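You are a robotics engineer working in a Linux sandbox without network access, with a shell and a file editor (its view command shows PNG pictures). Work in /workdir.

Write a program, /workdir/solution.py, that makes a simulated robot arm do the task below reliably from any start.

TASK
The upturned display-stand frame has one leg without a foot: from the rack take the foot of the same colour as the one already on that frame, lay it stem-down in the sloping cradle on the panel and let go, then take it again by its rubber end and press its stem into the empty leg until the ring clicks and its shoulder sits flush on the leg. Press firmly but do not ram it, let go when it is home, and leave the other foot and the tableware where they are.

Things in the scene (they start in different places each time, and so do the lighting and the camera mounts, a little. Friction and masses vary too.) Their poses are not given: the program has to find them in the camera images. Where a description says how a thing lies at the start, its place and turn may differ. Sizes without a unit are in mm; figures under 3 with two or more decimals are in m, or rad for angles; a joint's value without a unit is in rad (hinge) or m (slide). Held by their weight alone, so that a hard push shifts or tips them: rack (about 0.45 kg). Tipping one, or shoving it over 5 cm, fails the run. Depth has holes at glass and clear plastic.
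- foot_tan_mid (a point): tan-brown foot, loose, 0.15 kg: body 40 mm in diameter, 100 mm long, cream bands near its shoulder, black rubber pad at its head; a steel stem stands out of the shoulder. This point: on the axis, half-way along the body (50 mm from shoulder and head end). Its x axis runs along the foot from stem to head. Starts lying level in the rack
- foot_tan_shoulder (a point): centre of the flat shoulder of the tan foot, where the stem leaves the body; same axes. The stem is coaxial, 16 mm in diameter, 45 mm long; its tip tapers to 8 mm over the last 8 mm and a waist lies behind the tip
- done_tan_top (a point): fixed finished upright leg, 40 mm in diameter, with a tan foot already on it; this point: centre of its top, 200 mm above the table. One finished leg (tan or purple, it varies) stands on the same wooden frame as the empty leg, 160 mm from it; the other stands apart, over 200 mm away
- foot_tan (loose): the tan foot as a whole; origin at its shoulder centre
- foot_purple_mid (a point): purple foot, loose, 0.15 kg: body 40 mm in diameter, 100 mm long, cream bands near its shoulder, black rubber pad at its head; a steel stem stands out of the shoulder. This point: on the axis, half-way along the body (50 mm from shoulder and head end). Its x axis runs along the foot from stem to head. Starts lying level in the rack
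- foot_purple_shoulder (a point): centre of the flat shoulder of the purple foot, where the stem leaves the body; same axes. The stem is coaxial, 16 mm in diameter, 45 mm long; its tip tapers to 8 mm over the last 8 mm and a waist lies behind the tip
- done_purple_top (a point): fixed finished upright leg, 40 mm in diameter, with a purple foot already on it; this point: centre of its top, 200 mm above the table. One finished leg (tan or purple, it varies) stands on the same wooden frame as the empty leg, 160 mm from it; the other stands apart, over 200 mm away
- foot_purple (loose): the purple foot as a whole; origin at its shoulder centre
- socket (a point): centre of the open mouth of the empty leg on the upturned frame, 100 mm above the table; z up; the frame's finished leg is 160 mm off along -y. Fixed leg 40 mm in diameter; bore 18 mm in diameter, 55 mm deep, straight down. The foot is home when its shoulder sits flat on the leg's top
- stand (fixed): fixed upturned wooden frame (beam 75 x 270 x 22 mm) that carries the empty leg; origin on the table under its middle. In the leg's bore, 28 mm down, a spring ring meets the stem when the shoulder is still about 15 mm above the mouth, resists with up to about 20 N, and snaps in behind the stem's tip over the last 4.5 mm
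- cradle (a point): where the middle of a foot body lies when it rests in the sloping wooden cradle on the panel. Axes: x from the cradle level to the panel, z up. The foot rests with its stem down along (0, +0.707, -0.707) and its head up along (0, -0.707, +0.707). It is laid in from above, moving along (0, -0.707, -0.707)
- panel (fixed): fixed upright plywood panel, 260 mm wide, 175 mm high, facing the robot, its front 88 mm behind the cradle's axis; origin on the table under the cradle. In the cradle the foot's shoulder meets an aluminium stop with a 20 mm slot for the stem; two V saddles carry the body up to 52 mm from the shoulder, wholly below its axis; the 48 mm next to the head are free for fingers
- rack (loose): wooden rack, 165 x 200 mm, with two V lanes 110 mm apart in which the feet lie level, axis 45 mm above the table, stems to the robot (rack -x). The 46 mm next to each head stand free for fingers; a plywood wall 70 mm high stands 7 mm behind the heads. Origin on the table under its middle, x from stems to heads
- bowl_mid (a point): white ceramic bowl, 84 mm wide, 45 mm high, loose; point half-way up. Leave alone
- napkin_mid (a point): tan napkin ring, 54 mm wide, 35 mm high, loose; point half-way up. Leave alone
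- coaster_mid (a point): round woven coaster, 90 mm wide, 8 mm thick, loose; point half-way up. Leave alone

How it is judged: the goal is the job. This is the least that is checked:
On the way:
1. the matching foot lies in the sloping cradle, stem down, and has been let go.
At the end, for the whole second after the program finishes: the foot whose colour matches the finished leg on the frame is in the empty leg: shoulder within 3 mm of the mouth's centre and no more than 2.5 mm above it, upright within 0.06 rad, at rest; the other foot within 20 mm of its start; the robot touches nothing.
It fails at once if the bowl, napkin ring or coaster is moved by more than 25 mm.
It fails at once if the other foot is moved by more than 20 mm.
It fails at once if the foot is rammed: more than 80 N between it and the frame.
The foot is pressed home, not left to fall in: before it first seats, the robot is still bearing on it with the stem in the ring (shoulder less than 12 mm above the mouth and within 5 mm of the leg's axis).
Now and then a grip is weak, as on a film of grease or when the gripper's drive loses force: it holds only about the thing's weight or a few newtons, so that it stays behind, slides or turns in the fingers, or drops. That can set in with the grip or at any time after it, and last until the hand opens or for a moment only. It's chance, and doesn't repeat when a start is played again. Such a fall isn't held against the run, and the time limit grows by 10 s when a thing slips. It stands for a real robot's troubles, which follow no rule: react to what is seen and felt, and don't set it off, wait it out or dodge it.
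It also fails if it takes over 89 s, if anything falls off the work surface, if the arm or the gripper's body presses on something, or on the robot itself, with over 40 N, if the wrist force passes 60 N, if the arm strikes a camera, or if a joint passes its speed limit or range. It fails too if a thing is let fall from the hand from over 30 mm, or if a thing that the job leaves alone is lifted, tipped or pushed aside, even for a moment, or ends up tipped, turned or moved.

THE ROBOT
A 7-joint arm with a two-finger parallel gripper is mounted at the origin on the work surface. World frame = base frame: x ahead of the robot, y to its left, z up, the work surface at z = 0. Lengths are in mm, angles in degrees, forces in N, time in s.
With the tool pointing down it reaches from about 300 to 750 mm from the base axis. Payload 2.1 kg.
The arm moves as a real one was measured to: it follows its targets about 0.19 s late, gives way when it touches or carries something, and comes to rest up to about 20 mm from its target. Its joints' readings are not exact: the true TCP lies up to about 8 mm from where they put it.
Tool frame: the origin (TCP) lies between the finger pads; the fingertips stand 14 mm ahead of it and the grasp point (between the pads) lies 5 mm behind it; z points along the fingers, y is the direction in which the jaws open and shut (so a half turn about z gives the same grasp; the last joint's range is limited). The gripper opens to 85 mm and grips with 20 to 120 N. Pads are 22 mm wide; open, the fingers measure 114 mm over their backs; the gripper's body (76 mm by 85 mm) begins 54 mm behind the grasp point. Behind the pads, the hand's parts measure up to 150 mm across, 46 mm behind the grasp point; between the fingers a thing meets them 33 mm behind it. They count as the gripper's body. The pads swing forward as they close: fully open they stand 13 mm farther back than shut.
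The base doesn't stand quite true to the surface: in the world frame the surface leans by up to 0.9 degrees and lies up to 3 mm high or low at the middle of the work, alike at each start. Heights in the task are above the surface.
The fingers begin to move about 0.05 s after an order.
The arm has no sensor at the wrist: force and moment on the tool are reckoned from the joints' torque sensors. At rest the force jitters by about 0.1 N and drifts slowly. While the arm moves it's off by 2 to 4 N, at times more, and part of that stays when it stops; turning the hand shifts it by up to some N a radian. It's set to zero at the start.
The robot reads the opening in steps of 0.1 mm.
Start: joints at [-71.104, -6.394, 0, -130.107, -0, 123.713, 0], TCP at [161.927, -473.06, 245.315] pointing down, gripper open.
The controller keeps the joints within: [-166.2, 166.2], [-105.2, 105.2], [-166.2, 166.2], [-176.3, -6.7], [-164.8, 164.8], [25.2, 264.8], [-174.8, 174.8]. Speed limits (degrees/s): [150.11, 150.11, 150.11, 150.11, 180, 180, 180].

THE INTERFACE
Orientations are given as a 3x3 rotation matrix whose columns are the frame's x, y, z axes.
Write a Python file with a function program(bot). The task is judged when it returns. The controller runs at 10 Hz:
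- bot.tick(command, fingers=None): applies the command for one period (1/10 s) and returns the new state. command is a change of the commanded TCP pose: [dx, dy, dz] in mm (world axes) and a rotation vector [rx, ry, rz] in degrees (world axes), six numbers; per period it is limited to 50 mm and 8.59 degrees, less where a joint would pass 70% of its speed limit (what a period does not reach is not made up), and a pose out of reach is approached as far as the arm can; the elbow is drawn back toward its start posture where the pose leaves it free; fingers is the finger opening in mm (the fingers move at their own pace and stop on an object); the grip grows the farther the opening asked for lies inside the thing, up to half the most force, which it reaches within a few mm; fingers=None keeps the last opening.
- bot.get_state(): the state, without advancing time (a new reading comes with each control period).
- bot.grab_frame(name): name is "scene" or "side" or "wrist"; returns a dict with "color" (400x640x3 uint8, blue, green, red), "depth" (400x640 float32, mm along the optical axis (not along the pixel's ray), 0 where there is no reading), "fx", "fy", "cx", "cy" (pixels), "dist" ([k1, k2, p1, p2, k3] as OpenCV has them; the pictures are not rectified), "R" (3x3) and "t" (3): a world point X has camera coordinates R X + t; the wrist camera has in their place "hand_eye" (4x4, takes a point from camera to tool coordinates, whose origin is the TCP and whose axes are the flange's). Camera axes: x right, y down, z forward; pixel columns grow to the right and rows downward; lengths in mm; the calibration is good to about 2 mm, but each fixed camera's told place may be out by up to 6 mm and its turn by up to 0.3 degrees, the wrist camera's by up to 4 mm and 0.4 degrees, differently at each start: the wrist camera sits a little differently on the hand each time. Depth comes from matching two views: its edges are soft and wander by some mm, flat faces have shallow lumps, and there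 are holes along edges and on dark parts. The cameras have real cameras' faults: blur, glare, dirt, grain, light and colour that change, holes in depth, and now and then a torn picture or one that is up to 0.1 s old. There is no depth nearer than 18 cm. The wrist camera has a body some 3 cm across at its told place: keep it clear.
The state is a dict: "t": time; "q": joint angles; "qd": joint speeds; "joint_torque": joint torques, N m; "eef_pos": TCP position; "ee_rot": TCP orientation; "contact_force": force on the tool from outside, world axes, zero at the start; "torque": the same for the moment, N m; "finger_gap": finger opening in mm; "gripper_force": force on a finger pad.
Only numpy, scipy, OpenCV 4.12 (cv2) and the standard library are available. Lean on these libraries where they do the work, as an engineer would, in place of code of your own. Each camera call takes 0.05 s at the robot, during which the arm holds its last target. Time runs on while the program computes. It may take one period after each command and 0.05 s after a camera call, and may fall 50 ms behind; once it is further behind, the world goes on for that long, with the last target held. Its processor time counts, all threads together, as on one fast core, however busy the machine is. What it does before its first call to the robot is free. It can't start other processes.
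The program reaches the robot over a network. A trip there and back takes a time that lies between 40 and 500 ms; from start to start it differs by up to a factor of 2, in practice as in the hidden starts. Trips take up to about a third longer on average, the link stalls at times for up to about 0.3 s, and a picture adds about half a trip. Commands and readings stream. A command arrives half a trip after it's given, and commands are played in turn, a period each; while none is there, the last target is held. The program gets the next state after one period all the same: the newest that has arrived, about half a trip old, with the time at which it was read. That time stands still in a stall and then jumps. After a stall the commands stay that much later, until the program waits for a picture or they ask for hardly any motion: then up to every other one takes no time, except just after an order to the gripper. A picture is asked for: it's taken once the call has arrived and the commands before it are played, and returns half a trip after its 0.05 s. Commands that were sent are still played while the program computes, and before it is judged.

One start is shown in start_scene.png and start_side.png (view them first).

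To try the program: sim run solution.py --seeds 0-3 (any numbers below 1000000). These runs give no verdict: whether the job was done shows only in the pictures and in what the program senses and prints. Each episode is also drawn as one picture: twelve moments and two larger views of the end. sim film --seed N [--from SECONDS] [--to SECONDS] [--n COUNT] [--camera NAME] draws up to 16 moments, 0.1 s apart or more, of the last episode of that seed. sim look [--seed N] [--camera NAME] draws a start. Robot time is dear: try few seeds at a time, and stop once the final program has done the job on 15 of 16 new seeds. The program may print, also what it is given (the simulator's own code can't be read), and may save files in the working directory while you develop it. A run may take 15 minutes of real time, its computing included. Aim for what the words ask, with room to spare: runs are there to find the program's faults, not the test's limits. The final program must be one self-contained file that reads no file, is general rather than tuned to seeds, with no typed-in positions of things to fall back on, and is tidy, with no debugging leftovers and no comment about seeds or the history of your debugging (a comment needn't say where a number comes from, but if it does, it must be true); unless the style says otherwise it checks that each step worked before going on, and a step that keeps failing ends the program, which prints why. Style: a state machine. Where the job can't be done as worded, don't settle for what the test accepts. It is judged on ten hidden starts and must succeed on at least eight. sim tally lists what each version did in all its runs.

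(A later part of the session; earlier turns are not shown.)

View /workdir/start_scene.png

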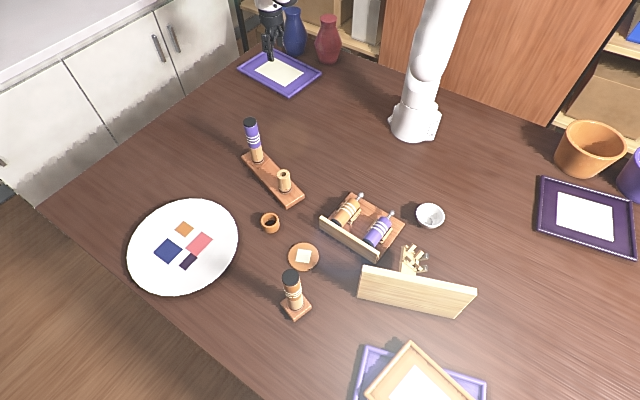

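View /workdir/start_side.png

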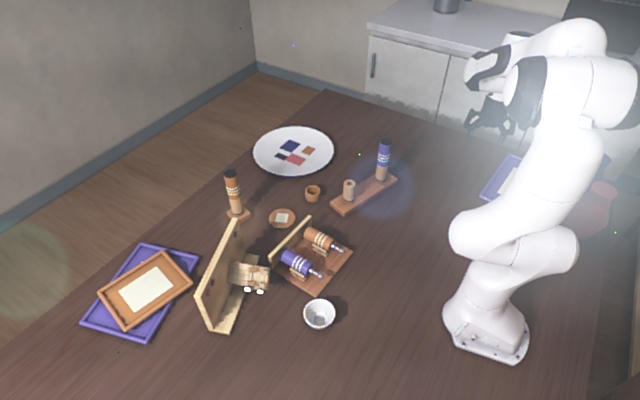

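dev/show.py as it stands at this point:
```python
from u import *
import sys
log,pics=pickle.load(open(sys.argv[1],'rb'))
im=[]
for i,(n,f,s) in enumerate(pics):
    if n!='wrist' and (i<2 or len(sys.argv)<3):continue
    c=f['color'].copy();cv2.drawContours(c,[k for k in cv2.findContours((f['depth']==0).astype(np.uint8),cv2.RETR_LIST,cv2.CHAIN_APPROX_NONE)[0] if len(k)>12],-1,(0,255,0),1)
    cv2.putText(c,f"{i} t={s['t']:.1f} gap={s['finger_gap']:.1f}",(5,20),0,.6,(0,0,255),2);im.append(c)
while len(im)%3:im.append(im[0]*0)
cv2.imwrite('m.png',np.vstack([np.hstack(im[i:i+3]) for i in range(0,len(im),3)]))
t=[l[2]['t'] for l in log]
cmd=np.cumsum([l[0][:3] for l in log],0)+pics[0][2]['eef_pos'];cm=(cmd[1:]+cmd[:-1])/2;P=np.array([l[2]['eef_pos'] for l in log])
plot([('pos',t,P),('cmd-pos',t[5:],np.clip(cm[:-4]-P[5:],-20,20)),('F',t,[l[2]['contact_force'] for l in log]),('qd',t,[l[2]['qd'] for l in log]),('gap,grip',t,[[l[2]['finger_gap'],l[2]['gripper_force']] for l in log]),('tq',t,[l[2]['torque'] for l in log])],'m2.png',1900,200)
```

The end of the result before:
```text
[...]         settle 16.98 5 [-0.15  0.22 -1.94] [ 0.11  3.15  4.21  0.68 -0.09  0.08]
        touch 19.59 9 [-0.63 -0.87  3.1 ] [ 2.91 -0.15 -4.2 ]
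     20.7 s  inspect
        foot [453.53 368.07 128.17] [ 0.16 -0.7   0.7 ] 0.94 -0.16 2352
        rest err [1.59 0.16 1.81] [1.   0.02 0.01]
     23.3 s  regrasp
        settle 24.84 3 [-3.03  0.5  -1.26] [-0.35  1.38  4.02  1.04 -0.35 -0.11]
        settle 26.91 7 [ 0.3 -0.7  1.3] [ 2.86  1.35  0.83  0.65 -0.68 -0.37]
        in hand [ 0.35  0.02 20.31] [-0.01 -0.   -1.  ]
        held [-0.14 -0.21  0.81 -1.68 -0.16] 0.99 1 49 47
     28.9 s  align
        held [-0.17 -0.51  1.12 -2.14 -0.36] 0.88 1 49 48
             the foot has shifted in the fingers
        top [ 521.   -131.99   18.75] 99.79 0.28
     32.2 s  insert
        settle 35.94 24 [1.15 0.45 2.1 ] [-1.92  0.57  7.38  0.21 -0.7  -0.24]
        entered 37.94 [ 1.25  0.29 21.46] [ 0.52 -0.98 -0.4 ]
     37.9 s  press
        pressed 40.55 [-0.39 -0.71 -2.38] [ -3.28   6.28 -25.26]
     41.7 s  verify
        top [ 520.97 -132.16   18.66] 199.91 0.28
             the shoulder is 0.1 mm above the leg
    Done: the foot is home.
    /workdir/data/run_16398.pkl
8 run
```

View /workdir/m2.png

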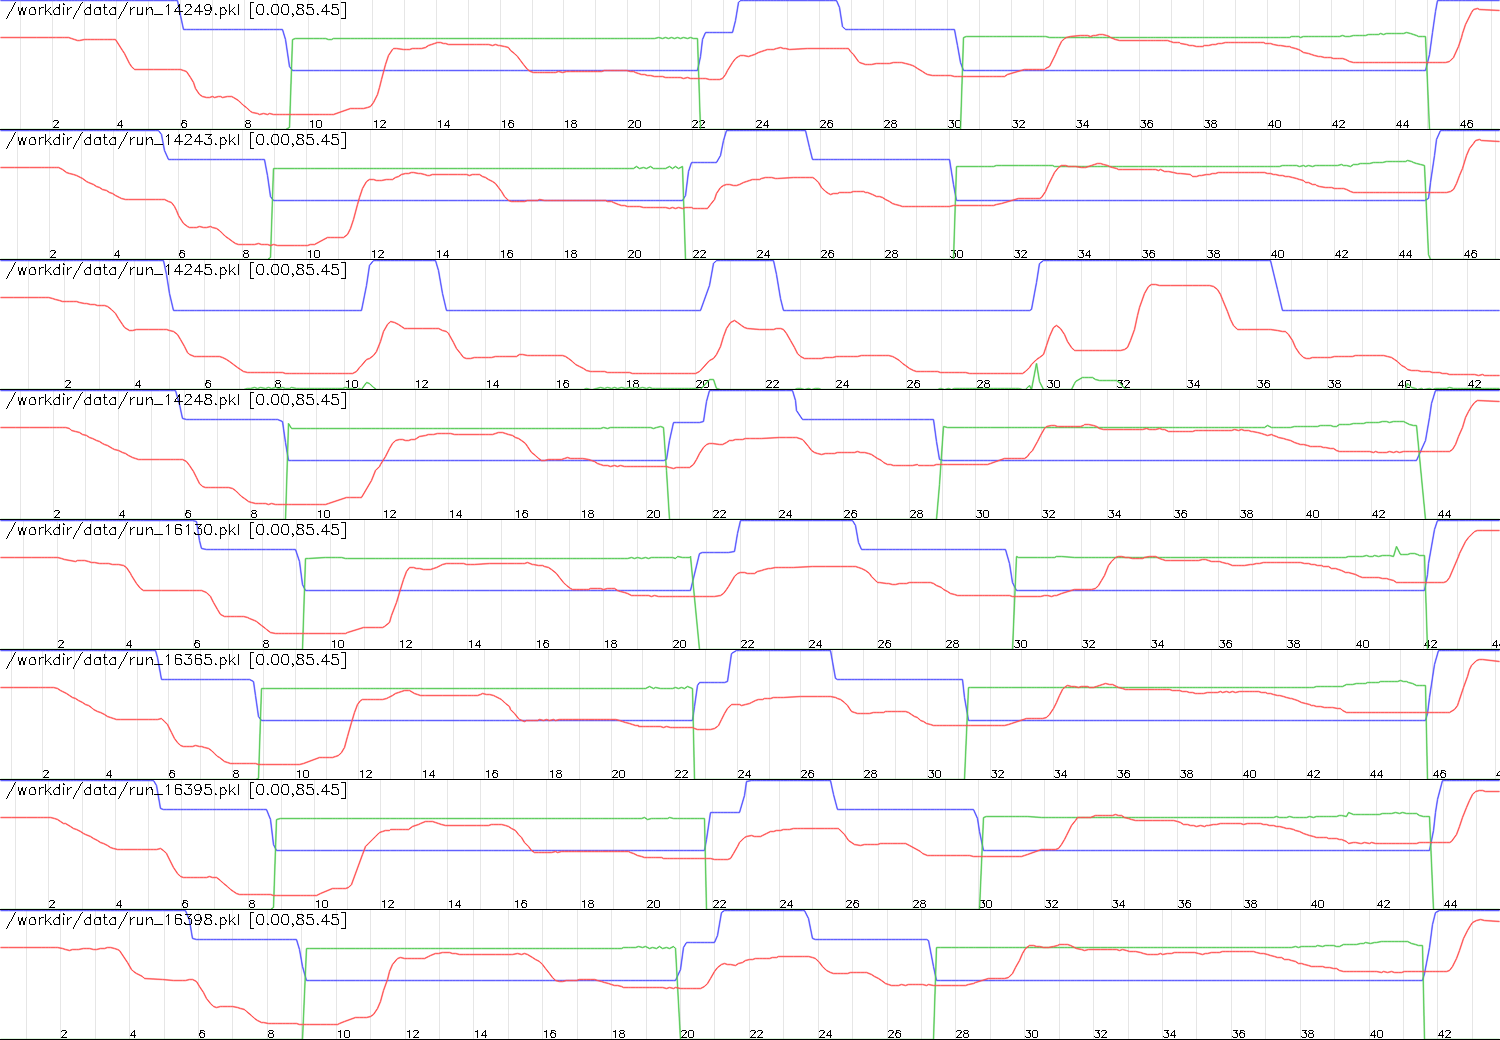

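```bash
cd /workdir; grep -A12 "^seed 6: ran" out.txt | grep -E "options|survey \["; sim film --seed 6 --from 5.5 --to 9.5 --n 4 --camera side; sim film --seed 6 --from 5.5 --to 9.5 --n 4 --camera wrist; python3 dev/show.py data/run_14245.pkl
```

View /workdir/m.png

```text
        survey [498.36 189.22   0.  ] 13.34 [ 491.94 -245.83  100.  ] [471.44  -6.59  45.  ] 0.15 [-0.1329828497510776, 0.12566307842054425]
        options [460, 315, 614, 432, 649, 467, 544, 399, 701, 519, 731, 549, 631, 487, 787, 606, 817, 636]
picture: /workdir/pics/part_0_6.png
picture: /workdir/pics/part_1_6.png
```

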